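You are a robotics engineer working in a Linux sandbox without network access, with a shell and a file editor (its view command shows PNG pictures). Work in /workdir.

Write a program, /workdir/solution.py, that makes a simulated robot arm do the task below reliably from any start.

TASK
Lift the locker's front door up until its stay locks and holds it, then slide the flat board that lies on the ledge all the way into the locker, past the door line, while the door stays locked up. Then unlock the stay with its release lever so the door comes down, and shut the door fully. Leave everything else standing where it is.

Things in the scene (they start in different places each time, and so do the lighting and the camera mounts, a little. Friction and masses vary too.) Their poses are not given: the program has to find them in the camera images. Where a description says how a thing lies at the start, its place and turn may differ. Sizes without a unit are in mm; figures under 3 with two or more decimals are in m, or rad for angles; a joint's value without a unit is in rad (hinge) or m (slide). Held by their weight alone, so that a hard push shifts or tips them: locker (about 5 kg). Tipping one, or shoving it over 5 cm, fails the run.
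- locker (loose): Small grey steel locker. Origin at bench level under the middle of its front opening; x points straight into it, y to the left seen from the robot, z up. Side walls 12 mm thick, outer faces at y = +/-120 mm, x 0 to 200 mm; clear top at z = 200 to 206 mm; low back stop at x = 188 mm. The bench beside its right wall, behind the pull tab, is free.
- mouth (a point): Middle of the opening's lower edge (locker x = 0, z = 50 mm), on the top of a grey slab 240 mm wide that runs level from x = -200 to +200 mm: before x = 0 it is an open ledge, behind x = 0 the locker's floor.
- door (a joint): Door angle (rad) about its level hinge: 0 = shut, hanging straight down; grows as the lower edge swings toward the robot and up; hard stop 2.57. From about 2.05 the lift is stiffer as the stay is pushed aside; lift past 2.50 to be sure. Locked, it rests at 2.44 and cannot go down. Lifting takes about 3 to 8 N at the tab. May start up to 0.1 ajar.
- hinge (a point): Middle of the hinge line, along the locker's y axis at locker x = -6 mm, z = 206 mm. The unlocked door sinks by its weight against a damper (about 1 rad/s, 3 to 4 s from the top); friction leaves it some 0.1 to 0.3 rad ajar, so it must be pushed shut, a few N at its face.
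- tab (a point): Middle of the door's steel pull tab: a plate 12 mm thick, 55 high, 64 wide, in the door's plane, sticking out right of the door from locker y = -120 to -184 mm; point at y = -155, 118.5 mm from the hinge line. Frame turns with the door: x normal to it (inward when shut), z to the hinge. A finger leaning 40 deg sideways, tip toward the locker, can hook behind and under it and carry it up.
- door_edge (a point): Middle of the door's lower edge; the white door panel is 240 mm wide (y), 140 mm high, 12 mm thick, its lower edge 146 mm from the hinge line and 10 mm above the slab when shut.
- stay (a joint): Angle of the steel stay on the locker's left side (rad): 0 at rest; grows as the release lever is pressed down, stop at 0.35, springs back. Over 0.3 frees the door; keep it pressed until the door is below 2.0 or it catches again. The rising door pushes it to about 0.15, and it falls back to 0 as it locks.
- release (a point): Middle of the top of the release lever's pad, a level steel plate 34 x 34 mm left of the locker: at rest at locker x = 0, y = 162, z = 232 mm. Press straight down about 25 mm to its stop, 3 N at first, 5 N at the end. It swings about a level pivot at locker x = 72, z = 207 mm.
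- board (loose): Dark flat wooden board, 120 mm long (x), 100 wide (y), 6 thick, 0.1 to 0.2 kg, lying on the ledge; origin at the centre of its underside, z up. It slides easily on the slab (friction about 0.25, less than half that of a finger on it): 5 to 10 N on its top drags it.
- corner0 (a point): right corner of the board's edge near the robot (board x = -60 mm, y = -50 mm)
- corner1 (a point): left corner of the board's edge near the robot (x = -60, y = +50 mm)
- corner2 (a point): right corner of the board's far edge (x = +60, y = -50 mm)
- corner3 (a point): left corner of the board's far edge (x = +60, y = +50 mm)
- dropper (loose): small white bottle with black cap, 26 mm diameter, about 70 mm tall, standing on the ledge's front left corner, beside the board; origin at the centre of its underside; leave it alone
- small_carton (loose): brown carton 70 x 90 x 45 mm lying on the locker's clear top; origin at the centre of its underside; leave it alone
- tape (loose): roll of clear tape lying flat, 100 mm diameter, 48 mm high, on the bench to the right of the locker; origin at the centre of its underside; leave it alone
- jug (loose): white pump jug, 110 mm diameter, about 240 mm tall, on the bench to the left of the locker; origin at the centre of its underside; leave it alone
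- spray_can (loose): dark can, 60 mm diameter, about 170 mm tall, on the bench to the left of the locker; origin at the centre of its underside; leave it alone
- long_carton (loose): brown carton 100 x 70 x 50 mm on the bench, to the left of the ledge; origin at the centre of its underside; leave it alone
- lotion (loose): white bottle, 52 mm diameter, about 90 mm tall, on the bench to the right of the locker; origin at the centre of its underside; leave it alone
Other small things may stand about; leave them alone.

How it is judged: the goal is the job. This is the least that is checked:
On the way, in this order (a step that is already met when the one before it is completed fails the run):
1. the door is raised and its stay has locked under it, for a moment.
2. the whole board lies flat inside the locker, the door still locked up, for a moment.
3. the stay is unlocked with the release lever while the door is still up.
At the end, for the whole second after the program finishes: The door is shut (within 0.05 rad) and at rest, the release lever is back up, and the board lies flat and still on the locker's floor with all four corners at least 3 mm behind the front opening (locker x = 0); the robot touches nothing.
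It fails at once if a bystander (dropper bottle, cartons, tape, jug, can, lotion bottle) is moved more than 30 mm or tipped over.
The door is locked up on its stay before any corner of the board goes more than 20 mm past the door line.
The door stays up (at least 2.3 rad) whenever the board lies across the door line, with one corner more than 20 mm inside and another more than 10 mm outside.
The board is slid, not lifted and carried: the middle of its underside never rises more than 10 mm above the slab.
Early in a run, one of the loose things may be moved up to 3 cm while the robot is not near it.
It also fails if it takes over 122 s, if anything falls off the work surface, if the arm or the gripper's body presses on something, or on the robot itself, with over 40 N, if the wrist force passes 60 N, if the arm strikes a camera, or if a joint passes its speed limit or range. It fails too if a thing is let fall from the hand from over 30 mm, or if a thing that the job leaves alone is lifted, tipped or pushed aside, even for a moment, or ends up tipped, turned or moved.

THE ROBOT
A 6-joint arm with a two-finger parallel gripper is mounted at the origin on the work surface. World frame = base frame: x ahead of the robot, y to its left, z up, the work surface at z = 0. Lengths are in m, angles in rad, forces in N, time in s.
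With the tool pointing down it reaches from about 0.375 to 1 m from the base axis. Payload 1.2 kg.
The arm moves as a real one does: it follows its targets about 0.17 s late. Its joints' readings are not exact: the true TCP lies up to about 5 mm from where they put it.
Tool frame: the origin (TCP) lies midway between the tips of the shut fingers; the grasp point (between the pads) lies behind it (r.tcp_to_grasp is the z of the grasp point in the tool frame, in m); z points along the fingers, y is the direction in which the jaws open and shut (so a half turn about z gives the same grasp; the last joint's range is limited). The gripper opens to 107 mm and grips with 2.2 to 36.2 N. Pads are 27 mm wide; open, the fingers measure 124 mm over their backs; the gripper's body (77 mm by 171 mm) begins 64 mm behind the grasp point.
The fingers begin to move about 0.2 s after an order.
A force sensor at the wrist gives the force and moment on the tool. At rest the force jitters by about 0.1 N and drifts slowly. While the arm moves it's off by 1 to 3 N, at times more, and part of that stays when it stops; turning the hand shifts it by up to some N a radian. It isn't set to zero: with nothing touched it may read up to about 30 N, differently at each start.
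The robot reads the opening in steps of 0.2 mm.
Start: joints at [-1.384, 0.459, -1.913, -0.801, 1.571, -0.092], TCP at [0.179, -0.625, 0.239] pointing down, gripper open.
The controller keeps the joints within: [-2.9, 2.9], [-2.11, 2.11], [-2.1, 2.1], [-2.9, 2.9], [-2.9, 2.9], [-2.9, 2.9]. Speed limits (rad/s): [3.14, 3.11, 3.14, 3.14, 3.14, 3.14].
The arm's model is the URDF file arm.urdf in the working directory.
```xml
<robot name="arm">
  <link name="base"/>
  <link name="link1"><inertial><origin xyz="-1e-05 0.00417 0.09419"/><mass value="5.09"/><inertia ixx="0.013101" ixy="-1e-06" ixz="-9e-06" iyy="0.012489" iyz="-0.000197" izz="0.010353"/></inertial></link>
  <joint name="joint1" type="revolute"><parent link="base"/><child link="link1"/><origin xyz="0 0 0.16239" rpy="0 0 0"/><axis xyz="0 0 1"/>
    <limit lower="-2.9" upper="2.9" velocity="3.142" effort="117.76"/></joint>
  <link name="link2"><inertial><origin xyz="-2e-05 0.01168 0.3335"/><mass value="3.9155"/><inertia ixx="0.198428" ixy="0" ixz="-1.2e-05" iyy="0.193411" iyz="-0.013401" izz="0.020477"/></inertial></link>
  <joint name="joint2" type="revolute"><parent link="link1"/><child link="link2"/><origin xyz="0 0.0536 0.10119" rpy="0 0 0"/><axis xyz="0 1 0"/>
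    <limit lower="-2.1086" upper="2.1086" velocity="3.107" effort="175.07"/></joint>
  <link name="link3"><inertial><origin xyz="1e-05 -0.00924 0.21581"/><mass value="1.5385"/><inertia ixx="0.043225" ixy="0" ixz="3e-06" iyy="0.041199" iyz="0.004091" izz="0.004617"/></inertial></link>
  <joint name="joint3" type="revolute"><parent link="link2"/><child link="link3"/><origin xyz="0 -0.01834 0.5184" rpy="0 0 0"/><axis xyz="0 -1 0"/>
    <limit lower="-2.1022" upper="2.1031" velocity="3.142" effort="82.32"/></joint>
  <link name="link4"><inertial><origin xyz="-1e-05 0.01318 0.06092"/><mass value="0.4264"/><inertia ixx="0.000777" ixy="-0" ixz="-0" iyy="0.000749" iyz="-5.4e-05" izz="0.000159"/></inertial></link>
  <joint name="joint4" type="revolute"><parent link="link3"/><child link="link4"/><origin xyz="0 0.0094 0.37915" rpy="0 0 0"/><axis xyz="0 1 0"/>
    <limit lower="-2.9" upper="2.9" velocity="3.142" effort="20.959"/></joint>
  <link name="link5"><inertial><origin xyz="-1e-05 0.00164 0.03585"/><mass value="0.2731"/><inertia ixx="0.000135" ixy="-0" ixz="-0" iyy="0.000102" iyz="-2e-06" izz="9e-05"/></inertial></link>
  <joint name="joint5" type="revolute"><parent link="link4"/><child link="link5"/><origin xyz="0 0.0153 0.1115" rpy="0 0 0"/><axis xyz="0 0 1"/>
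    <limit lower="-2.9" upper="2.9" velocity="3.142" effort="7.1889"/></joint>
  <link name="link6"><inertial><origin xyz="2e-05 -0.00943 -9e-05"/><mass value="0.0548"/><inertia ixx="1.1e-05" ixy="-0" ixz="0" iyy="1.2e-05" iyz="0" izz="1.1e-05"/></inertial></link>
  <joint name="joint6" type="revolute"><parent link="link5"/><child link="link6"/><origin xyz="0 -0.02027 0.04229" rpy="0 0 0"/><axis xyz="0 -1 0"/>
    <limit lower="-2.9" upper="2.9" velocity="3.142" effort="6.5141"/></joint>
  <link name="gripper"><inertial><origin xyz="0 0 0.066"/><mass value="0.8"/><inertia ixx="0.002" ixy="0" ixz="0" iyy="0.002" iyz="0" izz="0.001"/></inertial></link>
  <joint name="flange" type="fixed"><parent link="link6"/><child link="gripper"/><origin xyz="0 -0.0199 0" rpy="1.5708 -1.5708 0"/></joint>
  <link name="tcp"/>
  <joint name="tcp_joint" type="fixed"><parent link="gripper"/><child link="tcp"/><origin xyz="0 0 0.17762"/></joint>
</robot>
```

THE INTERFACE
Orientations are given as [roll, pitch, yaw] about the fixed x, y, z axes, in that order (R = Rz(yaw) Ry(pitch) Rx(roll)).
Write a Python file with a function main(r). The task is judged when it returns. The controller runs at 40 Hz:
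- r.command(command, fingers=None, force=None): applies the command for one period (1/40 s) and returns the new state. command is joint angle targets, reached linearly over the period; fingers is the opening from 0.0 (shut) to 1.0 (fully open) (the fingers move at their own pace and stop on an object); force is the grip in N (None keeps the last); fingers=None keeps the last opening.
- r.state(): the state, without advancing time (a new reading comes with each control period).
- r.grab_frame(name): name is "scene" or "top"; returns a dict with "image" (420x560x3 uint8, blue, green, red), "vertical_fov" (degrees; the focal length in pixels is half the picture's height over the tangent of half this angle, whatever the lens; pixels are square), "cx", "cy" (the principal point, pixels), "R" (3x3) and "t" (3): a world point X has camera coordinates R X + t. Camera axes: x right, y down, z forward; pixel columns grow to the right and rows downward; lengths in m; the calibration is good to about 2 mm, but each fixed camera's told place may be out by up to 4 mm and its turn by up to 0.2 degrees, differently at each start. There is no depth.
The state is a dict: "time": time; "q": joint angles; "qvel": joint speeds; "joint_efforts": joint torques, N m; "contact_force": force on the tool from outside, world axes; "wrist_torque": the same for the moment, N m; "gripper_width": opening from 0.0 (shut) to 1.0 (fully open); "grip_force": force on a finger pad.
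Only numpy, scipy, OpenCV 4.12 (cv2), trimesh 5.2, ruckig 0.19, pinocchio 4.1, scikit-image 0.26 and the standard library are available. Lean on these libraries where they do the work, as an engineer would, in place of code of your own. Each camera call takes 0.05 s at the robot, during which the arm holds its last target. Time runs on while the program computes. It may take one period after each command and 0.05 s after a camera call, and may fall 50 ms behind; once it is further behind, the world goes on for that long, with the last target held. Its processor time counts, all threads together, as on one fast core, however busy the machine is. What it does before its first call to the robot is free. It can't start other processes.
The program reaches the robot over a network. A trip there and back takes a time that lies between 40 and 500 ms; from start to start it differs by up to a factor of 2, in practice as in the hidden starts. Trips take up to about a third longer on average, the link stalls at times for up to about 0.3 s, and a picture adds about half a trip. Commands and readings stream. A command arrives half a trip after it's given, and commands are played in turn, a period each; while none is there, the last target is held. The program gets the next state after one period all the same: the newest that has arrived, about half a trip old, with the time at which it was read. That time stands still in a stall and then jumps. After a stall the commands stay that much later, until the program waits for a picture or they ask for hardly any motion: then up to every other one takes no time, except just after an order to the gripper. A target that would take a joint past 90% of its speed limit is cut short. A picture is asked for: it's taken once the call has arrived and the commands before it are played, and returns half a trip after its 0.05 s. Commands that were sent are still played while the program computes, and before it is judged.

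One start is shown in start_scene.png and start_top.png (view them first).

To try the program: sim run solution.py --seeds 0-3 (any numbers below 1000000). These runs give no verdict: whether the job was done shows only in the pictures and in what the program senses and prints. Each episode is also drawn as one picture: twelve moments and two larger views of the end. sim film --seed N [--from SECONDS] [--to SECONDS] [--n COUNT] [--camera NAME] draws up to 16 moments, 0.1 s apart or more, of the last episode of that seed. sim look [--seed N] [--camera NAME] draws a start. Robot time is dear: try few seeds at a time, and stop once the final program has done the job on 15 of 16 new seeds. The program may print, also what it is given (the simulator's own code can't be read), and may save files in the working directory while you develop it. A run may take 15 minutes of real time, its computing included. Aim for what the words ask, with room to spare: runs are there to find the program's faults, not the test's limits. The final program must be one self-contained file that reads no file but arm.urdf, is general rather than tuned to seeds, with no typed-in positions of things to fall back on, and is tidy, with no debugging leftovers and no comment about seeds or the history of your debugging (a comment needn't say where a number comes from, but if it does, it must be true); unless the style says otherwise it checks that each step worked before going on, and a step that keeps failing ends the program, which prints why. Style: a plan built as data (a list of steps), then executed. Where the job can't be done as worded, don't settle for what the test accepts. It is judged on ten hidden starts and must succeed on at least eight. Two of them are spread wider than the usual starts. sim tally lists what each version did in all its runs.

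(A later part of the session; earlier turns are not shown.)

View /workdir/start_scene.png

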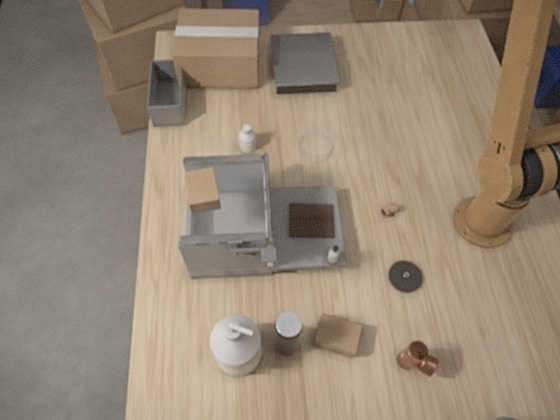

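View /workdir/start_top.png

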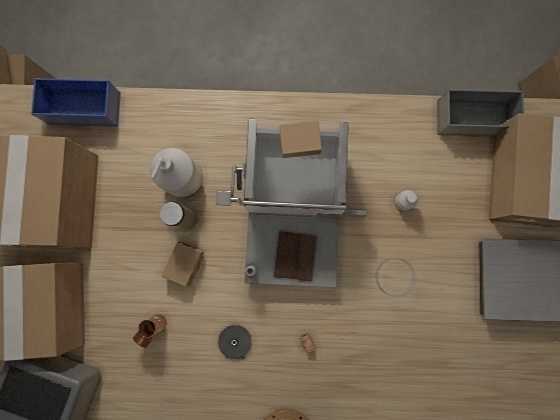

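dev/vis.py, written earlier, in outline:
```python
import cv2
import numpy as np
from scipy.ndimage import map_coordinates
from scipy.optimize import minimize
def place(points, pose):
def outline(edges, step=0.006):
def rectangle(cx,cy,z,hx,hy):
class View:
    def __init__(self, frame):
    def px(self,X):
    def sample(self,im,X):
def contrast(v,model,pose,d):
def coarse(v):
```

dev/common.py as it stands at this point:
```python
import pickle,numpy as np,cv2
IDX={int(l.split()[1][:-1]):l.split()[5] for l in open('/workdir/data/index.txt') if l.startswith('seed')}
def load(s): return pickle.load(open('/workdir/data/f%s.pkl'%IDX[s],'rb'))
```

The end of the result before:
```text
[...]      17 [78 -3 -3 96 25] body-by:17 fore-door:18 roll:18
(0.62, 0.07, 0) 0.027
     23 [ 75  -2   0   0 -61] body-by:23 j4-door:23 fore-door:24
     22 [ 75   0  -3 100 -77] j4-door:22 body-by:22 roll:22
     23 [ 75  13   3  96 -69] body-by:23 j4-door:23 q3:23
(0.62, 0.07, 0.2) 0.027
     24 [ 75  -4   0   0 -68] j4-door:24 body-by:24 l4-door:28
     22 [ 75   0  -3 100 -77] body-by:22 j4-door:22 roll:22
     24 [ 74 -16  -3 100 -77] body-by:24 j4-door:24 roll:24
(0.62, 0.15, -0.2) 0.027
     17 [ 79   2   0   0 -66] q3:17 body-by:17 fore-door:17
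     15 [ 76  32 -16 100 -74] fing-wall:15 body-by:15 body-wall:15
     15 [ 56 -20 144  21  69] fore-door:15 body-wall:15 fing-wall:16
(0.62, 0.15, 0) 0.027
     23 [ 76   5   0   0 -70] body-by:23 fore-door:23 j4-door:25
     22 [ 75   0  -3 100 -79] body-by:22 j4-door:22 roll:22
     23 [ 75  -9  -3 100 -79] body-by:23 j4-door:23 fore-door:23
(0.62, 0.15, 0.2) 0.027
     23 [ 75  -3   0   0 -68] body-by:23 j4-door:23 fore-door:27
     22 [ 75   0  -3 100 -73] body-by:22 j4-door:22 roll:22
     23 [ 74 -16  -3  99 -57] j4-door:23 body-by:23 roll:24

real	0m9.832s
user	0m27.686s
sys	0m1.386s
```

```bash
cd /workdir; cat > dev/stats.py <<'E'
from vis import *
from common import *
for s in range(16):
    d=load(s); v=View(d['top'][0]); _,p=coarse(v); L,q=refine(lambda p,d:np.clip(contrast(v,LOCKER,p,d),-.3,.3),p)
    def f(b,d):
        P,N=BOARD; return np.clip(v.sample(v.warm,place(place(P-d*N,b),L))-v.sample(v.warm,place(place(P+d*N,b),L)),-.4,.4)
    G=[(x,y,a) for x in np.arange(-.13,-.07,.015) for y in np.arange(-.06,.07,.015) for a in np.arange(-.45,.5,.15)]
    b,qb=refine(f,np.array(max(G,key=lambda b:f(b,.01).mean())))
    def blob(xr,yr,z,im,rad):
        X=np.stack(np.meshgrid(np.arange(*xr,.002),np.arange(*yr,.002),[z]),-1)[:,:,0]
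        I=cv2.GaussianBlur(v.sample(im,place(X,L)),(0,0),rad/.002); return (X.reshape(-1,3)[I.argmin(),:2]*1000).round()
    print(s,L.round(3),'board',(b*[1000,1000,57.3]).round(),round(qb,2),'drop',blob((-.22,-.12),(.07,.14),.118,v.log[...,2],.003),'lotion',blob((-.1,.2),(-.4,-.21),.06,v.warm,.012),'jug',blob((-.05,.25),(.21,.48),.18,v.warm,.035))
import pickle
log,fr=pickle.load(open('/workdir/data/probe.pkl','rb'))
a=load(0)['scene'][0]['image'];b=fr[2][1]['scene']['image']
cv2.imwrite('/workdir/pics/z.png',np.clip(cv2.absdiff(a,b).astype(int)*4,0,255).astype(np.uint8))
E
python3 dev/stats.py
```

View /workdir/pics/z.png

```text
0 [ 0.639  0.063 -0.187] board [-97.  23.  18.] 0.2 drop [-160.   80.] lotion [  36. -294.] jug [134. 478.]
1 [0.632 0.073 0.189] board [-119.   -8.   -9.] 0.12 drop [-168.  100.] lotion [  40. -298.] jug [248. 366.]
2 [ 0.626 -0.004 -0.155] board [-126.   -1.   -3.] 0.17 drop [-180.   80.] lotion [  28. -310.] jug [248. 478.]
3 [0.621 0.062 0.036] board [-115.  -38.   -9.] 0.17 drop [-166.  100.] lotion [  44. -302.] jug [248. 478.]
4 [ 0.651  0.043 -0.173] board [-115.  -58.    2.] 0.16 drop [-162.  102.] lotion [  32. -300.] jug [120. 478.]
5 [ 0.625  0.148 -0.077] board [-116.  -11.   -4.] 0.18 drop [-168.   80.] lotion [  22. -294.] jug [198. 478.]
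6 [ 0.597 -0.069 -0.045] board [-109.   13.   14.] 0.12 drop [-164.  102.] lotion [  36. -300.] jug [ 64. 304.]
7 [ 0.605 -0.066 -0.108] board [-103.    1.   17.] 0.26 drop [-164.  102.] lotion [  40. -298.] jug [ 66. 316.]
8 [0.61  0.12  0.113] board [-99. -35.  -9.] 0.22 drop [-178.  102.] lotion [  36. -300.] jug [248. 342.]
9 [0.622 0.013 0.123] board [-129.   13.    2.] 0.18 drop [-174.   80.] lotion [  24. -304.] jug [248. 478.]
10 [ 0.619 -0.127 -0.144] board [-120.   -2.    4.] 0.14 drop [-172.  104.] lotion [ -48. -400.] jug [ 54. 320.]
11 [ 0.614  0.039 -0.188] board [-107.  -20.    1.] 0.15 drop [-160.  102.] lotion [  30. -304.] jug [142. 478.]
12 [ 0.639  0.045 -0.134] board [-105.  -15.    0.] 0.15 drop [-162.  104.] lotion [  36. -294.] jug [160. 478.]
13 [ 0.636  0.027 -0.09 ] board [-119.  -13.   -3.] 0.15 drop [-162.  102.] lotion [  30. -310.] jug [184. 478.]
14 [0.594 0.021 0.143] board [-113.  -16.  -12.] 0.14 drop [-172.  102.] lotion [  34. -290.] jug [ 72. 292.]
15 [ 0.603  0.039 -0.184] board [-92.  13.  -0.] 0.14 drop [-172.  104.] lotion [  50. -312.] jug [160. 478.]
```

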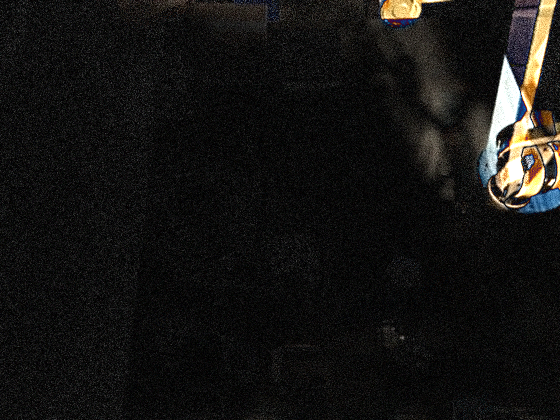

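```bash
cd /workdir; cat > solution.py <<'E'
"""Open a locker, slide the board in, release the door and shut it.

The job is the list PLAN at the end of the file. Every step has an action and a check.
Geometry is in the locker's frame (x into it, y left, z up) unless a name says "world";
the locker, the board and the door are found by fitting their outlines to both cameras.
"""
from dataclasses import dataclass
from itertools import product
from typing import Callable

import cv2
import numpy as np
import pinocchio as pin
from ruckig import InputParameter, Ruckig, Trajectory
from scipy.interpolate import BPoly, PchipInterpolator
from scipy.ndimage import map_coordinates
from scipy.optimize import minimize

PERIOD = 1 / 40
CAMERAS = ("top", "scene")

# ------------------------------------------------------------------ the things

SLAB_TOP, BOARD_TOP, LOCKER_TOP = 0.050, 0.056, 0.206
HALF_WIDTH, INNER_HALF_WIDTH, DEPTH = 0.120, 0.108, 0.200
BOARD_HALF = np.array([0.060, 0.050])
HINGE = np.array([-0.006, 0.0, 0.206])
DOOR_HALF_THICKNESS, TAB_END, TAB_RADIUS = 0.006, -0.184, 0.1185
DOOR_LOCKED, DOOR_LIFTED = 2.44, 2.535
PAD, PAD_HALF, PAD_TRAVEL = np.array([0.0, 0.162, 0.232]), 0.017, 0.025

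# Boxes are (lowest corner, highest corner). These two are in the door's frame.
DOOR_BOXES = {
    "panel": ((-0.006, -0.120, -0.146), (0.006, 0.120, 0.006)),
    "tab": ((-0.006, -0.184, -0.146), (0.006, -0.120, -0.091)),
}
LOCKER_BOXES = {
    "slab": ((-0.200, -0.120, 0.0), (0.200, 0.120, 0.046)),  # a little low: its height is felt, not guessed
    "right wall": ((0.0, -0.120, 0.0), (0.200, -0.108, 0.206)),
    "left wall": ((0.0, 0.108, 0.0), (0.200, 0.120, 0.206)),
    "top": ((-0.012, -0.120, 0.200), (0.200, 0.120, 0.212)),
    "lever": ((-0.025, 0.120, 0.170), (0.085, 0.180, 0.215)),
    "pad": ((-0.017, 0.145, 0.200), (0.017, 0.179, 0.232)),
}
# Room left to the bystanders, wherever in it they stand.
KEEP_OUT_BOXES = {
    "bench": ((-2.0, -2.0, -1.0), (2.0, 2.0, 0.0)),
    "dropper": ((-0.200, 0.075, 0.0), (-0.140, 0.125, 0.122)),
    "small carton": ((0.070, -0.120, 0.200), (0.220, 0.120, 0.252)),
    "tape": ((-0.600, -1.0, 0.0), (0.0, -0.190, 0.050)),
    "lotion": ((-0.030, -1.0, 0.0), (0.400, -0.245, 0.092)),
    "far right": ((-0.600, -1.0, 0.0), (0.400, -0.400, 0.120)),
    "can and long carton": ((-0.400, 0.220, 0.0), (0.0, 1.0, 0.172)),
    "jug": ((-0.020, 0.220, 0.0), (0.400, 1.0, 0.242)),
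}


class StepFailed(Exception):
    """Raised, with the reason, by an action or a check."""


def turn(yaw):
    c, s = np.cos(yaw), np.sin(yaw)
    return np.array([[c, -s, 0.0], [s, c, 0.0], [0.0, 0.0, 1.0]])


def place(points, pose):
    """Points of a level frame standing at pose (x, y, yaw), in its parent frame."""
    return np.asarray(points) @ turn(pose[2]).T + [pose[0], pose[1], 0.0]


def unplace(points, pose):
    return (points - np.array([pose[0], pose[1], 0.0])) @ turn(pose[2])


def door_axes(angle):
    """The door's x (inward) and z (toward the hinge) axes at this angle."""
    c, s = np.cos(angle), np.sin(angle)
    return np.stack([c, 0 * c, -s], -1), np.stack([s, 0 * c, c], -1)


def box_corners(box):
    return np.array(list(product(*zip(*box))))


def door_corners(name, angle):
    inward, up = door_axes(angle)
    return HINGE + box_corners(DOOR_BOXES[name]) @ np.array([inward, [0.0, 1.0, 0.0], up])


def board_corners(board):
    return place([(*(BOARD_HALF * signs), BOARD_TOP) for signs in product((-1, 1), repeat=2)], board)


def box_distance(points, box):
    low, high = np.array(box, np.float32)
    x, y, z = (np.maximum(low[i] - points[i], points[i] - high[i]) for i in range(3))
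    outside = np.sqrt(np.maximum(x, 0) ** 2 + np.maximum(y, 0) ** 2 + np.maximum(z, 0) ** 2)
    return outside + np.minimum(np.maximum(np.maximum(x, y), z), 0)


# ------------------------------------------------------------------ the arm's model

JOINT_LIMITS = np.array([2.9, 2.1, 2.1, 2.9, 2.9, 2.9])
FINGERTIP = np.array([(x, y, 0.0) for x in (-0.0135, 0.0135) for y in (-0.006, 0.006)])


def spheres(xs, ys, zs, radius):
    return np.array([(*point, radius) for point in product(xs, ys, zs)])


# Spheres (x, y, z, radius) that cover the shut hand and the links near it, by frame.
FINGERS = spheres((-0.0135, 0.0135), (-0.007, 0.007), (0.0, -0.025, -0.05), 0.0)
HAND = np.vstack([
    spheres((-0.023, 0.023), np.linspace(-0.0855, 0.0855, 7), (-0.084,), 0.0),
    spheres((-0.023, 0.023), (-0.0855, 0.0855), (-0.114, -0.144, -0.174), 0.0),
    spheres((0.0,), np.linspace(-0.063, 0.063, 5), (-0.107, -0.152), 0.023),
    spheres((-0.037,), (-0.015, 0.015), (-0.092,), 0.018),  # the camera on the hand
    spheres((0.0,), (0.0,), (-0.19, -0.215, -0.24), 0.026),
])
ARM_SPHERES = {
    "tcp": np.vstack([FINGERS, HAND]),
    "link4": np.vstack([spheres((0.0,), (0.015,), np.linspace(0.02, 0.14, 6), 0.026),
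                        spheres((0.0,), np.linspace(-0.075, 0.015, 6), (0.0,), 0.030)]),
    "link3": np.vstack([spheres((0.0,), (-0.012,), (0.0, 0.05, 0.1, 0.15, 0.2, 0.24, 0.27, 0.3, 0.33, 0.355), 0.026),
                        spheres((0.0,), (-0.06,), (0.355,), 0.026)]),
}
RADII = np.vstack(list(ARM_SPHERES.values()))[:, 3].astype(np.float32)


class Kinematics:
    def __init__(self):
        self.model = pin.buildModelFromUrdf("arm.urdf")
        self.data = self.model.createData()
        self.frames = [self.model.getFrameId(name) for name in ARM_SPHERES]
        offsets = np.array([placement.translation for placement in self.model.jointPlacements[1:]])
        self.shoulder = offsets[0, 2] + offsets[1, 2]
        self.upper_arm, self.forearm = offsets[2, 2], offsets[3, 2]
        self.wrist = offsets[4, 2] + offsets[5, 2]
        self.sideways = offsets[:5, 1].sum()
        home = self.poses(np.zeros((1, 6)))[0, 0]
        self.hand = self.sideways - home[1, 3]
        self.home_rotation = home[:3, :3]

    def poses(self, joints):
        """World poses (n, frame, 4, 4) of the frames of ARM_SPHERES."""
        poses = []
        for q in joints:
            pin.forwardKinematics(self.model, self.data, q)
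            poses.append([pin.updateFramePlacement(self.model, self.data, f).homogeneous for f in self.frames])
        return np.array(poses)

    def tcp(self, joints):
        return self.poses(np.atleast_2d(joints))[:, 0, :3, 3]

    def centres(self, joints):
        """World centres (n, sphere, 3) of the arm's spheres."""
        poses = self.poses(joints)
        return np.concatenate([local[:, :3] @ poses[:, i, :3, :3].transpose(0, 2, 1) + poses[:, i, None, :3, 3]
                               for i, local in enumerate(ARM_SPHERES.values())], axis=1)

    def inverse(self, position, rotation, flip):
        """Elbow-up joints for n world poses, NaN out of reach; flip = -1 folds the wrist back."""
        def dot(a, b):
            return (a * b).sum(-1)

        axis = rotation[:, :, 2]
        centre = position - self.hand * axis
        with np.errstate(invalid="ignore"):
            q1 = np.arctan2(centre[:, 1], centre[:, 0]) - np.arcsin(self.sideways / np.hypot(*centre[:, :2].T))
            ahead = np.stack([np.cos(q1), np.sin(q1), 0 * q1], -1)
            left = np.stack([-np.sin(q1), np.cos(q1), 0 * q1], -1)
            link4 = flip * np.cross(axis, left)
            link4 /= np.linalg.norm(link4, axis=1, keepdims=True)
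            joint4 = centre - self.wrist * link4
            reach, height = dot(joint4, ahead), joint4[:, 2] - self.shoulder
            bend = np.arccos((reach**2 + height**2 - self.upper_arm**2 - self.forearm**2)
                             / (2 * self.upper_arm * self.forearm))
        q2 = np.arctan2(reach, height) - np.arctan2(self.forearm * np.sin(bend),
                                                    self.upper_arm + self.forearm * np.cos(bend))
        q4 = (np.arctan2(dot(link4, ahead), link4[:, 2]) - q2 - bend + np.pi) % (2 * np.pi) - np.pi
        q5 = np.arctan2(dot(axis, np.cross(left, link4)), -dot(axis, left))
        z6 = rotation @ self.home_rotation[2]
        q6 = np.arctan2(dot(np.cross(link4, z6), axis), dot(link4, z6))
        return np.stack([q1, q2, -bend, q4, q5, q6], -1)

    def clearance(self, joints, locker, door, touching=()):
        """Least distance from the arm to anything, itself included; the fingers may touch the named boxes."""
        centres = unplace(self.centres(joints), locker).astype(np.float32)
        inward, up = (np.float32(axis).reshape(-1, 1, 3) for axis in door_axes(np.asarray(door)))
        from_hinge = centres - np.float32(HINGE)
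        in_locker = np.ascontiguousarray(centres.transpose(2, 0, 1))
        in_door = (from_hinge * inward).sum(-1), in_locker[1], (from_hinge * up).sum(-1)
        least = np.full(len(joints), np.inf)
        for name, box in {**DOOR_BOXES, **LOCKER_BOXES, **KEEP_OUT_BOXES}.items():
            distance = box_distance(in_door if name in DOOR_BOXES else in_locker, box) - RADII
            least = np.minimum(least, distance[:, len(FINGERS) * (name in touching):].min(1))
        hand, forearm = slice(len(ARM_SPHERES["tcp"])), slice(-len(ARM_SPHERES["link3"]), None)
        apart = np.sqrt(sum((axis[:, hand, None] - axis[:, None, forearm]) ** 2 for axis in in_locker))
        return np.minimum(least, (apart - RADII[hand, None] - RADII[forearm]).min((1, 2)))


# ------------------------------------------------------------------ routes of the fingertip

def hand_rotation(attitude):
    """Rotations for rows of (tilt from straight down, azimuth), with the jaws level and the camera up."""
    tilt, azimuth = attitude.T
    out = np.stack([np.cos(azimuth), np.sin(azimuth), 0 * azimuth], -1)
    s, c, up = np.sin(tilt)[:, None], np.cos(tilt)[:, None], np.array([0.0, 0.0, 1.0])
    x, z = -c * out - s * up, s * out - c * up
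    return np.stack([x, np.cross(z, x), z], -1)


def tip_at_point(stations, rotation):
    """TCP for stations (door angle, x, y, z) that give the place of the fingertip's lowest edge."""
    return stations[:, 1:] - FINGERTIP[:, 0].max() * rotation[:, :, 0]


def tip_at_tab(stations, rotation):
    """TCP for stations (door angle, side, gap, radius, overlap) beside the tab.

    The fingers reach `overlap` past the tab's free end, `radius` from the hinge line, and stay
    `gap` off its inner (side = 1) or outer (side = -1) face.
    """
    angle, side, gap, radius, overlap = stations.T
    inward, up = door_axes(angle)
    normal = side[:, None] * inward
    axis = rotation[:, :, 2]
    tip = FINGERTIP @ rotation.transpose(0, 2, 1)
    back = np.maximum(overlap, 0.0)[:, None] + tip[:, :, 1]
    at_tab_end = tip - axis[:, None] * (back / axis[:, 1:2])[:, :, None]
    corners = np.concatenate([tip, at_tab_end], axis=1)
    depth = (corners * normal[:, None]).sum(-1)
    weight = np.exp(-depth / 0.004)
    height = ((corners * up[:, None]).sum(-1) * weight).sum(1) / weight.sum(1)
    position = HINGE + (DOOR_HALF_THICKNESS + gap - depth.min(1))[:, None] * normal - (radius + height)[:, None] * up
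    position[:, 1] = TAB_END + overlap
    return position


def attitudes(tilts, azimuths):
    """A grid of hand attitudes from two (first, last, step) ranges in degrees."""
    return np.radians(list(product(*(np.arange(a, b + step / 2, step) for a, b, step in (tilts, azimuths)))))


class Route:
    """A fingertip path through stations, with the hand's attitude chosen for the most room on the way.

    A place on the route is a station's index, or a fraction between two.
    """

    def __init__(self, kinematics, locker, locate, stations, grid, touching, flips=(1, -1), start=None):
        self.kinematics, self.locate, self.touching = kinematics, locate, touching
        stations = np.array(stations, float)
        self.last = len(stations) - 1
        self.stations = PchipInterpolator(np.arange(len(stations)), stations)
        options = [(*self._search(locker, stations, grid, flip, start), flip) for flip in flips]
        self.cost, chosen, self.flip = min(options, key=lambda option: option[0])
        self.attitude = PchipInterpolator(np.arange(len(stations)), chosen)

    def _solve(self, locker, stations, attitude, flip, shift=0.0):
        rotation = hand_rotation(attitude)
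        position = place(self.locate(stations, rotation) + shift, locker)
        return self.kinematics.inverse(position, turn(locker[2]) @ rotation, flip)

    def _search(self, locker, stations, grid, flip, start):
        """Dynamic programming: trade closeness to things and joint limits against turning the hand."""
        def turning(a, b):
            return ((a[:, None] - b[None]) ** 2).sum(-1)

        step_cost = turning(grid, grid)
        total = np.zeros(len(grid)) if start is None else 100 * turning(start[None], grid)[0]
        came_from = []
        for k, station in enumerate(stations):
            joints = self._solve(locker, np.tile(station, (len(grid), 1)), grid, flip)
            slack = np.minimum((JOINT_LIMITS - np.abs(joints)).min(1), np.abs(np.sin(joints[:, 4])) - 0.25)
            slack = np.minimum(slack, -joints[:, 2] - 0.4)
            usable = slack > 0.005
            cost = np.full(len(grid), np.inf)
            if usable.any():
                room = self.kinematics.clearance(joints[usable], locker, station[0], self.touching)
                cost[usable] = 10 * np.exp(-room / 0.006) + np.exp(-slack[usable] / 0.025)
            if k:
                arrivals = total[:, None] + step_cost
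                came_from.append(arrivals.argmin(0))
                total = arrivals.min(0)
            total = total + cost
        chosen = [total.argmin()]
        for previous in reversed(came_from):
            chosen.append(previous[chosen[-1]])
        return total.min(), grid[chosen[::-1]]

    def joints(self, locker, at, shift=0.0):
        at = np.atleast_1d(at)
        return self._solve(locker, self.stations(at), self.attitude(at), self.flip, shift)

    def room(self, locker):
        """Least clearance along the whole route; -inf if the arm can't follow it."""
        at = np.linspace(0, self.last, 4 * self.last + 1)
        joints = self.joints(locker, at)
        if not (np.abs(joints) < JOINT_LIMITS).all() or np.abs(np.diff(joints, axis=0)).max() > 0.5:
            return -np.inf
        return self.kinematics.clearance(joints, locker, self.stations(at)[:, 0], self.touching).min()
E
cat > dev/t1.py <<'E'
import sys; sys.path.insert(0,'/workdir')
from solution import *
import time
K=Kinematics(); print(K.hand,K.sideways,K.home_rotation.round(3))
for q in [np.array([.3,.5,-1.5,2,-1.2,.4]),np.array([.3,.5,-1.5,-1,1.2,-2.4])]:
    P=K.poses(q[None])[:,0]; print([K.inverse(P[:,:3,3],P[:,:3,:3],f).round(4) for f in (1,-1)])
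np.set_printoptions(linewidth=200,suppress=True)
def hook(L):
    st=[(0,1,.016,.0,.03),(0,1,.016,.10,.03),(0,1,0,.1,.03)]+[(a,1,0,r,.03) for a,r in [(.4,.105),(.8,.115),(1.2,.12),(1.6,.12),(2,.12),(2.3,.12),(2.6,.12)]]
    return Route(K,L,tip_at_tab,st,attitudes((40,70,5),(45,120,5)),('tab',))
def slide(L,y0=-.02,y1=-.055):
    st=[(2.44,-.17,y0-.04,.11),(2.44,-.16,y0,.07)]+[(2.44,x,y,.056) for x,y in zip(np.linspace(-.16,.03,9),np.linspace(y0,y1,9))]
    return Route(K,L,tip_at_point,st,attitudes((36,80,2),(-20,90,5)),('slab',),flips=(-1,))
def rel(L):
    st=[(2.44,0,.166,z) for z in (.29,.24,.2)]
    return Route(K,L,tip_at_point,st,attitudes((10,45,5),(-130,-30,10)),('pad','lever'))
def shut(L):
    st=[(.4,-1,0,.0,.03),(.4,-1,0,.11,.03),(.2,-1,0,.11,.03),(0,-1,0,.11,.03)]
    return Route(K,L,tip_at_tab,st,attitudes((35,60,5),(45,120,5)),('tab',))
for L in [(.62,0,0),(.59,.15,-.2),(.59,.07,-.2),(.59,-.15,.2),(.65,-.15,.2),(.65,.15,.2),(.65,-.15,-.2),(.59,.05,0)]:
    print(L)
    for f in (hook,slide,rel,shut):
        t=time.time(); r=f(L); t=time.time()-t
        A=np.degrees(r.attitude(np.arange(r.last+1))).round().astype(int)
        print(' ',f.__name__,r.flip,round(r.cost,2),round(r.room(L)*1000,1),round(t,2),A[:,0],A[:,1])
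E
OMP_NUM_THREADS=1 python3 dev/t1.py
```

```text
0.21778999999880172 0.05996 [[-0. -1.  0.]
 [ 0. -0. -1.]
 [ 1. -0.  0.]]
[array([[ 0.3   ,  0.4913, -2.3395, -1.9724,  1.2   , -2.7416]]), array([[ 0.3,  0.5, -1.5,  2. , -1.2,  0.4]])]
[array([[ 0.3,  0.5, -1.5, -1. ,  1.2, -2.4]]), array([[ 0.3   ,     nan,     nan,     nan, -1.2   ,  0.7416]])]
(0.62, 0, 0)
  hook 1 1.15 23.9 0.05 [65 60 60 55 65 70 70 70 70 70] [ 95 100 105 115 110 100 100 100 100  95]
  slide -1 1.02 10.2 0.12 [56 56 56 56 58 60 62 66 70 76 76] [50 50 50 50 50 50 50 45 45 25 10]
  rel 1 0.24 23.6 0.02 [35 35 30] [-130 -130 -130]
  shut 1 0.35 26.2 0.02 [60 60 60 55] [80 80 80 80]
(0.59, 0.15, -0.2)
  hook -1 2.37 11.3 0.04 [60 55 55 50 60 65 65 70 70 70] [80 85 85 90 75 75 85 85 80 75]
  slide -1 11.08 -inf 0.09 [66 66 64 64 64 70 74 70 72 80 80] [ 85  85  85  80  75  70  65  65  60 -20 -10]
  rel 1 0.24 23.6 0.01 [35 35 30] [-130 -130 -130]
  shut -1 0.33 26.3 0.02 [60 60 60 55] [75 75 75 75]
(0.59, 0.07, -0.2)
  hook 1 1.92 20.0 0.05 [65 60 60 55 65 70 70 70 70 70] [ 95 100 105 115 120 115 115 115 110 105]
  slide -1 9.84 -inf 0.1 [58 60 60 60 60 64 70 72 74 74 80] [ 80  80  80  75  70  65  60  60  55  50 -20]
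  rel 1 0.24 23.6 0.01 [35 35 30] [-130 -130 -130]
  shut -1 0.36 25.5 0.02 [60 60 60 55] [70 70 70 70]
(0.59, -0.15, 0.2)
  hook 1 1.15 23.9 0.04 [65 60 60 55 65 70 70 70 70 70] [ 95 100 105 115 110 100 100 100 100  95]
  slide -1 0.45 20.7 0.1 [56 56 56 56 56 56 56 58 62 70 76] [25 25 25 25 25 25 25 25 25 20 15]
  rel 1 0.27 23.6 0.01 [35 35 30] [-130 -130 -130]
  shut 1 0.33 26.3 0.02 [60 60 60 55] [75 75 75 75]
(0.65, -0.15, 0.2)
  hook 1 1.15 23.9 0.04 [65 60 60 55 65 70 70 70 70 70] [ 95 100 105 115 110 100 100 100 100  95]
  slide -1 0.51 15.8 0.1 [56 56 56 56 56 56 58 60 64 70 76] [25 25 25 25 25 25 25 25 25 25 10]
  rel 1 0.24 23.6 0.01 [35 35 30] [-130 -130 -130]
  shut 1 0.33 26.3 0.01 [60 60 60 55] [75 75 75 75]
(0.65, 0.15, 0.2)
  hook 1 1.15 23.9 0.04 [65 60 60 55 65 70 70 70 70 70] [ 95 100 105 115 110 100 100 100 100  95]
  slide -1 0.76 21.1 0.12 [58 58 56 58 60 62 64 68 70 74 76] [40 40 40 35 30 25 20 15 10 10 10]
  rel 1 0.24 23.6 0.01 [35 35 30] [-130 -130 -130]
  shut 1 0.34 26.3 0.02 [60 60 60 55] [75 75 75 75]
(0.65, -0.15, -0.2)
  hook 1 1.15 23.9 0.04 [65 60 60 55 65 70 70 70 70 70] [ 95 100 105 115 110 100 100 100 100  95]
  slide -1 0.71 21.1 0.11 [54 54 54 56 58 60 64 66 70 72 76] [35 35 35 30 25 20 15 10  5  0  0]
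  rel 1 0.24 23.6 0.01 [35 35 30] [-130 -130 -130]
  shut 1 0.33 26.3 0.02 [60 60 60 55] [75 75 75 75]
(0.59, 0.05, 0)
  hook 1 1.15 23.9 0.04 [65 60 60 55 65 70 70 70 70 70] [ 95 100 105 115 110 100 100 100 100  95]
  slide -1 1.55 6.8 0.1 [54 54 54 54 56 58 62 68 70 76 80] [60 60 60 60 60 55 50 50 45 45 30]
  rel 1 0.24 23.6 0.01 [35 35 30] [-130 -130 -130]
  shut -1 0.45 26.0 0.02 [60 60 55 50] [60 60 65 65]
```

```bash
cd /workdir; python3 - <<'E'
s=open('solution.py').read()
s=s.replace('''FINGERS = spheres((-0.0135, 0.0135), (-0.007, 0.007), (0.0, -0.025, -0.05), 0.0)''','''FINGERS = spheres((-0.0135, 0.0135), (-0.007, 0.007), (0.0, -0.025, -0.05, -0.075), 0.0)''')
s=s.replace('''    def centres(self, joints):
        """World centres (n, sphere, 3) of the arm's spheres."""
        poses = self.poses(joints)
        return np.concatenate([local[:, :3] @ poses[:, i, :3, :3].transpose(0, 2, 1) + poses[:, i, None, :3, 3]
                               for i, local in enumerate(ARM_SPHERES.values())], axis=1)
''','''    def centres(self, joints, opening):
        """World centres (n, sphere, 3) of the arm's spheres."""
        poses = self.poses(joints)
        centres = np.concatenate([local[:, :3] @ poses[:, i, :3, :3].transpose(0, 2, 1) + poses[:, i, None, :3, 3]
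                                  for i, local in enumerate(ARM_SPHERES.values())], axis=1)
        centres[:, :len(FINGERS)] += opening / 2 * np.sign(FINGERS[:, 1:2]) * poses[:, 0, None, :3, 1]
        return centres
''')
s=s.replace("def clearance(self, joints, locker, door, touching=()):","def clearance(self, joints, opening, locker, door, touching=()):").replace("self.centres(joints), locker","self.centres(joints, opening), locker")
a=s.index("def tip_at_point");b=s.index("def tip_at_tab")
s=s[:a]+'''def tip_at_point(stations, rotation, opening):
    """TCP for stations (door angle, x, y, z) that give the place of the fingertip's lowest edge.

    With the jaws open, that is the right-hand finger's.
    """
    aside = opening / 2 + 0.003 if opening else 0.0
    return stations[:, 1:] - FINGERTIP[:, 0].max() * rotation[:, :, 0] + aside * rotation[:, :, 1]


'''+s[b:]
s=s.replace("def tip_at_tab(stations, rotation):","def tip_at_tab(stations, rotation, opening):")
s=s.replace("flips=(1, -1), start=None):\n        self.kinematics, self.locate, self.touching = kinematics, locate, touching","opening=0.0, flips=(1, -1), start=None):\n        self.kinematics, self.locate, self.touching, self.opening = kinematics, locate, touching, opening")
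s=s.replace("self.locate(stations, rotation)","self.locate(stations, rotation, self.opening)").replace("clearance(joints[usable], locker","clearance(joints[usable], self.opening, locker").replace("clearance(joints, locker, self.st","clearance(joints, self.opening, locker, self.st")
s=s.replace("        step_cost = turning(grid, grid)\n","        step_cost = turning(grid, grid)\n        step_cost = np.where(step_cost < 0.2**2, 4 * step_cost, np.inf)\n")
open('solution.py','w').write(s)
E
cat > dev/t1.py <<'E'
import sys; sys.path.insert(0,'/workdir')
from solution import *
import time
K=Kinematics()
print(hand_rotation(np.array([[1.2,0]])))
np.set_printoptions(linewidth=200,suppress=True)
def slide(L,y0=-.03,y1=-.055,op=0):
    st=[(2.44,x,y,.056) for x,y in zip(np.linspace(-.16,.03,20),np.linspace(y0,y1,20))]
    return Route(K,L,tip_at_point,st,attitudes((46,80,2),(-20,90,4)),('slab',),opening=op,flips=(-1,))
def job(L):
    o=f'{L}\n'
    for op in (0,.07,.107):
      for y1 in (-.07,-.045,-.02):
        r=slide(L,y1=y1,op=op)
        A=np.degrees(r.attitude(np.arange(r.last+1))).round().astype(int)[[0,8,13,15,17,19]]
        o+=f'   {op} {y1} {r.cost:.2f} {r.room(L)*1000:.1f} {A[:,0]} {A[:,1]}\n'
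    return o
from multiprocessing import Pool
for o in Pool(4).map(job,[(.62,0,0),(.59,.15,-.2),(.59,.07,-.2),(.61,.05,-.18),(.59,.05,0),(.59,-.15,.2),(.65,.15,.2)]): print(o,end='')
E
OMP_NUM_THREADS=1 python3 dev/t1.py
```

```text
[[[-0.36235775 -0.          0.93203909]
  [-0.          1.          0.        ]
  [-0.93203909  0.         -0.36235775]]]
(0.62, 0, 0)
   0 -0.07 1.98 18.1 [56 58 64 68 76 76] [48 48 44 40 24 12]
   0 -0.045 2.32 20.0 [56 60 72 74 74 76] [48 48 28 24 16 12]
   0 -0.02 2.62 20.2 [56 64 72 74 74 76] [48 48 28 24 16 12]
   0.07 -0.07 1.80 19.7 [54 56 64 72 76 76] [56 56 48 44 32 20]
   0.07 -0.045 2.10 21.1 [56 60 72 72 74 76] [56 52 36 28 24 20]
   0.07 -0.02 2.46 21.1 [58 62 72 74 74 76] [56 56 36 32 24 20]
   0.107 -0.07 1.74 21.1 [56 56 64 74 74 76] [60 60 52 40 28 20]
   0.107 -0.045 1.99 16.7 [56 58 66 74 76 76] [64 64 56 48 36 28]
   0.107 -0.02 2.43 19.3 [54 58 72 74 76 76] [68 68 52 40 36 28]
(0.59, 0.15, -0.2)
   0 -0.07 21.66 -0.4 [62 68 66 68 76 78] [80 68 60 56 48 44]
   0 -0.045 44.92 -5.2 [62 72 76 76 80 80] [80 68 64 60 56 48]
   0 -0.02 109.08 -1.2 [46 60 70 72 76 80] [-8 -4 -4 -4 -4  0]
   0.07 -0.07 19.51 -0.9 [60 62 74 70 68 64] [88 80 68 64 60 52]
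   0.07 -0.045 26.60 -0.2 [62 62 78 80 80 80] [88 80 68 68 64 60]
   0.07 -0.02 200.04 -20.1 [62 62 62 66 70 78] [88 84 68 64 60 52]
   0.107 -0.07 26.81 -2.4 [62 58 72 76 64 64] [88 88 72 68 60 56]
   0.107 -0.045 29.11 -1.2 [62 60 74 80 80 80] [88 88 72 68 68 64]
   0.107 -0.02 72.39 -10.3 [62 62 68 62 66 54] [88 88 76 68 64 64]
(0.59, 0.07, -0.2)
   0 -0.07 11.18 3.2 [56 64 68 70 78 78] [76 60 56 52 44 40]
   0 -0.045 24.14 -2.9 [56 68 72 76 80 80] [76 64 56 56 52 40]
   0 -0.02 121.10 -15.1 [58 68 80 80 80 80] [76 64 60 56 56 44]
   0.07 -0.07 12.56 1.4 [56 60 70 72 78 62] [84 76 60 60 52 48]
   0.07 -0.045 20.07 -2.4 [56 60 76 80 80 80] [84 76 64 60 60 48]
   0.07 -0.02 96.85 -9.3 [56 60 60 64 80 80] [84 80 64 60 60 52]
   0.107 -0.07 18.00 -1.2 [54 56 68 72 66 64] [88 80 64 60 56 52]
   0.107 -0.045 19.26 -1.5 [54 56 70 78 80 80] [88 84 68 64 60 52]
   0.107 -0.02 37.67 -4.6 [54 60 68 68 62 68] [88 80 68 64 60 56]
(0.61, 0.05, -0.18)
   0 -0.07 5.37 11.6 [58 62 68 70 78 78] [68 60 52 48 44 28]
   0 -0.045 9.22 7.0 [58 66 74 78 80 80] [68 60 56 52 40 36]
   0 -0.02 20.79 4.0 [60 68 80 80 78 76] [68 64 52 44 36 20]
   0.07 -0.07 6.04 9.4 [56 58 70 72 80 78] [76 72 60 56 48 36]
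   0.07 -0.045 9.82 7.2 [58 60 74 80 80 80] [76 72 60 56 48 40]
   0.07 -0.02 17.47 4.4 [58 62 76 80 78 76] [76 76 64 52 44 32]
   0.107 -0.07 6.85 9.1 [56 56 68 72 78 76] [80 76 64 60 48 36]
   0.107 -0.045 9.22 8.3 [56 56 68 78 80 78] [80 80 64 60 52 40]
   0.107 -0.02 13.80 -3.2 [58 60 68 72 80 80] [80 80 68 64 52 44]
(0.59, 0.05, 0)
   0 -0.07 3.11 15.4 [54 58 64 68 78 78] [56 52 44 44 32 24]
   0 -0.045 4.20 12.7 [56 60 70 76 80 80] [56 52 48 48 36 28]
   0 -0.02 8.58 10.4 [56 62 76 78 78 76] [56 56 48 36 32 20]
   0.07 -0.07 3.16 13.4 [54 56 66 70 78 76] [68 64 52 48 44 28]
   0.07 -0.045 5.39 9.3 [54 56 68 76 78 80] [68 68 52 52 40 40]
   0.07 -0.02 7.41 11.5 [56 60 70 80 78 78] [68 64 56 48 40 32]
   0.107 -0.07 3.47 12.7 [52 54 64 70 78 76] [72 68 56 52 44 32]
   0.107 -0.045 3.71 11.2 [54 56 66 72 78 76] [72 68 56 52 44 32]
   0.107 -0.02 4.92 6.2 [54 60 68 70 80 80] [72 68 64 60 48 40]
(0.59, -0.15, 0.2)
   0 -0.07 0.73 21.1 [54 54 60 64 68 76] [20 20 20 20 20 16]
   0 -0.045 0.91 21.1 [54 54 60 64 72 76] [24 24 24 24 20 12]
   0 -0.02 1.07 21.1 [56 58 64 70 72 76] [24 24 24 16  8  8]
   0.07 -0.07 0.84 21.0 [56 56 58 62 68 74] [44 40 28 28 24 20]
   0.07 -0.045 0.97 21.1 [54 54 60 64 70 76] [48 44 36 28 24 20]
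   0.07 -0.02 1.05 21.1 [54 58 62 66 70 76] [48 48 40 36 28 24]
   0.107 -0.07 1.00 24.0 [46 48 56 62 68 74] [56 52 40 32 24 16]
   0.107 -0.045 1.37 23.7 [46 48 58 64 68 74] [56 56 44 36 28 24]
   0.107 -0.02 2.07 23.3 [46 48 50 58 66 72] [56 60 56 48 40 36]
(0.65, 0.15, 0.2)
   0 -0.07 1.48 21.1 [52 62 68 70 74 76] [32 20  8  0  0  0]
   0 -0.045 1.52 21.1 [56 62 68 70 74 76] [36 20  8  0  0  0]
   0 -0.02 1.62 21.1 [56 64 68 72 74 76] [36 24 12 12  8  4]
   0.07 -0.07 1.44 21.1 [60 64 68 70 74 76] [48 32 20 12 12 12]
   0.07 -0.045 1.55 21.1 [60 64 70 72 74 76] [48 36 28 20 16 12]
   0.07 -0.02 1.91 21.1 [60 66 72 74 74 76] [52 40 32 32 24 20]
   0.107 -0.07 1.49 21.1 [58 64 68 70 72 76] [60 52 28 20 16 16]
   0.107 -0.045 1.72 21.1 [56 62 70 72 74 76] [64 60 36 32 24 20]
   0.107 -0.02 2.24 18.8 [56 60 74 74 76 76] [68 68 48 40 36 28]
```

```bash
cd /workdir; python3 - <<'E'
s=open('solution.py').read()
a=s.index("def hand_rotation");b=s.index("def tip_at_tab")
s=s[:a]+'''def hand_rotation(attitude):
    """Rotations for rows of (tilt from straight down, azimuth, roll); at roll 0 the hand's camera is up."""
    tilt, azimuth, roll = attitude.T
    return Rotation.from_euler("ZYZ", np.stack([azimuth, np.pi - tilt, roll], -1)).as_matrix()


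def tip_at_point(stations, rotation, opening):
    """TCP for stations (door angle, x, y, z) that give the place where the fingertip is lowest."""
    corners = (FINGERTIP+np.sign(FINGERTIP)*[0,opening/2,0]) @ rotation.transpose(0, 2, 1)
    lowest = corners[:, :, 2].min(1, keepdims=True)
    weight = softmax((lowest - corners[:, :, 2]) / 0.001, axis=1)
    if opening: weight = softmax((lowest - corners[:, :, 2]) / 0.001-100*(FINGERTIP[:,1]>0), axis=1)
    return stations[:, 1:] - np.hstack([(weight[:, :, None] * corners[:, :, :2]).sum(1), lowest])


'''+s[b:]
s=s.replace("from scipy.optimize import minimize\n","from scipy.optimize import minimize\nfrom scipy.spatial.transform import Rotation\nfrom scipy.special import softmax\n").replace("import map_coordinates","import grey_erosion, map_coordinates")
a=s.index("def attitudes");b=s.index("class Route")
s=s[:a]+'''def attitudes(*ranges):
    """A grid of hand attitudes from (first, last, step) in degrees for tilt, azimuth and roll."""
    axes = [np.radians(np.arange(first, last + step / 2, step)) for first, last, step in ranges]
    return np.stack(np.meshgrid(*axes, indexing="ij"), -1)


'''+s[b:]
a=s.index("    def _search");b=s.index("    def joints(self, locker, at")
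s=s[:a]+'''    def _cost(self, locker, station, attitude, flip):
        """What it costs to be at a station in each attitude: closeness to things and to joint limits."""
        joints = self._solve(locker, np.tile(station, (len(attitude), 1)), attitude, flip)
        slack = np.min([*(JOINT_LIMITS - np.abs(joints)).T, np.abs(np.sin(joints[:, 4])) - 0.25,
                        -joints[:, 2] - 0.4], axis=0)
        usable = slack > 0.005
        cost = np.full(len(attitude), np.inf)
        if usable.any():
            room = self.kinematics.clearance(joints[usable], self.opening, locker, station[0], self.touching)
            cost[usable] = 10 * np.exp(-room / 0.006) + np.exp(-slack[usable] / 0.025)
        return cost

    def _search(self, locker, stations, grid, flip, start):
        """The cheapest attitudes, by dynamic programming; they change by two grid steps at most per station."""
        shape, flat = grid.shape[:3], grid.reshape(-1, 3)
        steps = (grid[-1, -1, -1] - grid[0, 0, 0]) / np.maximum(np.array(shape) - 1, 1)
        moves = np.moveaxis(np.mgrid[-2:3, -2:3, -2:3], 0, -1) * steps
        total = np.zeros(shape) if start is None else 400 * ((grid - start) ** 2).sum(-1)
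        totals = []
        for station in stations:
            total = total + self._cost(locker, station, flat, flip).reshape(shape)
            totals.append(total.ravel())
            total = grey_erosion(total, structure=-TURN_COST * (moves**2).sum(-1), mode="nearest")
        chosen = [flat[totals[-1].argmin()]]
        for total in reversed(totals[:-1]):
            move = flat - chosen[-1]
            near = (np.abs(move) <= 2.1 * steps).all(1)
            chosen.append(flat[np.where(near, total + TURN_COST * (move**2).sum(1), np.inf).argmin()])
        return totals[-1].min(), np.array(chosen[::-1])

'''+s[b:]
s=s.replace("class Route:","TURN_COST = 4.0\n\n\nclass Route:")
open('solution.py','w').write(s)
E
cat > dev/t1.py <<'E'
import sys; sys.path.insert(0,'/workdir')
from solution import *
import time
K=Kinematics()
print(hand_rotation(np.array([[1.2,0,0]])))
np.set_printoptions(linewidth=200,suppress=True)
def slide(L,y1,op,G,x0,x1):
    st=[(2.44,x,y1,.056) for x in np.linspace(x0,x1,7)]
    return Route(K,L,tip_at_point,st,G,('slab',),opening=op,flips=(-1,))
def job(L):
    o=f'{L}\n'
    for x0,x1 in ((-.03,.027),(-.03,.012),(0.01,.045)):
     for op,G,ys in ((0,attitudes((46,82,2),(-28,80,4),(0,0,4)),(-.075,-.04,0,.05)),(0,attitudes((46,82,3),(-28,80,5),(-40,40,5)),(-.075,-.04,0,.05)),(.107,attitudes((46,82,3),(-28,80,5),(0,40,5)),(-.075,-.04)),(0,attitudes((40,70,3),(-50,70,5),(100,260,10)),(-.075,0,.07))):
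        r,y1=min([(slide(L,y1,op,G,x0,x1),y1) for y1 in ys],key=lambda r:r[0].cost)
        A=np.degrees(r.attitude(np.arange(r.last+1))).round().astype(int)[[0,3,6]]
        o+=f'   {x0} {x1} op{op} {y1} {r.cost:.2f} {r.room(L)*1000:.1f} {A[:,0]} {A[:,1]} {A[:,2]}\n'
    return o
from multiprocessing import Pool
for o in Pool(4).map(job,[(.59,.15,-.2),(.59,.07,-.2),(.61,.05,-.18),(.58,.05,0)]): print(o,end='')
E
time OMP_NUM_THREADS=1 python3 dev/t1.py
```

```text
[[[-0.36235775  0.          0.93203909]
  [ 0.          1.          0.        ]
  [-0.93203909  0.         -0.36235775]]]
(0.59, 0.15, -0.2)
   -0.03 0.027 op0 -0.075 12.32 1.7 [76 82 82] [-20 -24 -16] [0 0 0]
   -0.03 0.027 op0 0.05 10.37 6.0 [46 49 58] [-28 -23 -23] [-35 -20 -10]
   -0.03 0.027 op0.107 -0.075 19.52 -3.6 [67 70 82] [67 62 67] [ 0  0 10]
   -0.03 0.027 op0 0.07 3.29 14.2 [40 46 58] [-20 -20 -20] [160 160 160]
   -0.03 0.012 op0 -0.075 5.52 8.8 [60 64 72] [56 52 48] [0 0 0]
   -0.03 0.012 op0 -0.075 5.68 9.1 [61 64 70] [57 52 47] [-5  0  5]
   -0.03 0.012 op0.107 -0.075 5.60 7.7 [67 67 79] [67 67 62] [0 0 0]
   -0.03 0.012 op0 0.07 2.46 16.8 [40 46 52] [-20 -20 -20] [160 160 160]
   0.01 0.045 op0 -0.04 14.20 7.8 [82 82 82] [-20 -12  -4] [0 0 0]
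   0.01 0.045 op0 -0.04 15.43 6.6 [82 82 82] [-18 -13  -3] [0 0 0]
   0.01 0.045 op0.107 -0.075 17.28 7.5 [82 82 82] [-13  -8   2] [0 0 0]
   0.01 0.045 op0 0.07 12.18 5.1 [49 58 64] [-20 -20 -20] [160 160 160]
(0.59, 0.07, -0.2)
   -0.03 0.027 op0 0.05 11.27 5.5 [46 54 62] [-28 -28 -28] [0 0 0]
   -0.03 0.027 op0 0.05 9.62 6.0 [46 52 58] [-28 -28 -23] [-35 -10 -10]
   -0.03 0.027 op0.107 -0.075 13.35 1.1 [64 70 70] [62 57 52] [0 0 0]
   -0.03 0.027 op0 0.07 3.97 12.8 [40 46 58] [-30 -25 -20] [150 160 170]
   -0.03 0.012 op0 -0.075 3.80 11.3 [60 64 72] [52 48 44] [0 0 0]
   -0.03 0.012 op0 -0.075 3.86 11.8 [61 64 73] [52 47 42] [-5  0  0]
   -0.03 0.012 op0.107 -0.075 3.44 11.1 [64 70 79] [62 57 57] [0 0 0]
   -0.03 0.012 op0 0.07 3.04 15.3 [40 46 49] [-30 -25 -25] [150 160 160]
   0.01 0.045 op0 -0.04 19.40 6.0 [80 82 82] [-20 -20 -16] [0 0 0]
   0.01 0.045 op0 -0.075 21.90 4.0 [82 82 82] [-28 -23 -18] [0 0 0]
   0.01 0.045 op0.107 -0.075 22.51 4.1 [79 82 82] [-13 -13  -8] [0 0 0]
   0.01 0.045 op0 0.07 13.52 5.9 [52 58 61] [-20 -20 -25] [170 170 160]
(0.61, 0.05, -0.18)
   -0.03 0.027 op0 -0.075 5.79 10.3 [64 74 78] [48 44 28] [0 0 0]
   -0.03 0.027 op0 -0.075 6.36 7.6 [64 73 79] [47 42 32] [-5  0  0]
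   -0.03 0.027 op0.107 -0.075 7.39 6.8 [67 76 76] [57 52 37] [0 0 5]
   -0.03 0.027 op0 0.07 5.63 10.2 [40 49 55] [-30 -25 -20] [150 160 170]
   -0.03 0.012 op0 -0.075 3.21 13.5 [64 68 78] [48 44 36] [0 0 0]
   -0.03 0.012 op0 -0.075 3.08 13.4 [64 73 73] [47 42 42] [-5  0  5]
   -0.03 0.012 op0.107 -0.075 2.58 13.1 [64 73 76] [62 57 52] [0 0 0]
   -0.03 0.012 op0 0.07 3.81 15.3 [40 46 49] [-30 -25 -25] [150 160 160]
   0.01 0.045 op0 -0.075 9.24 12.3 [80 80 82] [-24 -20 -16] [0 0 0]
   0.01 0.045 op0 -0.075 10.03 11.8 [79 82 82] [-23 -23 -18] [0 0 0]
   0.01 0.045 op0.107 -0.075 10.49 11.3 [79 82 82] [-13 -13  -8] [0 0 0]
   0.01 0.045 op0 0.07 17.63 3.3 [49 58 64] [-25 -20 -25] [160 170 170]
(0.58, 0.05, 0)
   -0.03 0.027 op0 -0.075 3.84 13.0 [64 72 78] [40 36 24] [0 0 0]
   -0.03 0.027 op0 -0.075 4.25 11.3 [58 64 79] [42 37 27] [5 5 0]
   -0.03 0.027 op0.107 -0.075 4.21 9.1 [67 73 76] [47 47 37] [0 0 0]
   -0.03 0.027 op0 -0.075 5.74 9.2 [52 58 61] [50 40 35] [190 190 190]
   -0.03 0.012 op0 -0.075 2.13 15.0 [62 70 76] [40 36 32] [0 0 0]
   -0.03 0.012 op0 -0.075 1.87 15.1 [61 64 70] [42 37 37] [0 0 5]
   -0.03 0.012 op0.107 -0.075 1.53 16.9 [67 70 76] [47 47 42] [0 0 0]
   -0.03 0.012 op0 -0.075 2.58 13.3 [52 58 64] [50 45 35] [190 190 190]
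   0.01 0.045 op0 -0.075 11.49 9.3 [76 78 78] [32 24 16] [0 0 0]
   0.01 0.045 op0 -0.075 12.70 9.3 [70 79 79] [37 27 17] [ 5  0 -5]
   0.01 0.045 op0.107 -0.075 15.54 6.5 [76 76 76] [42 37 27] [0 0 5]
   0.01 0.045 op0 -0.075 23.60 2.0 [64 61 58] [35 35 30] [190 190 180]

real	0m24.145s
user	1m22.511s
sys	0m7.531s
```

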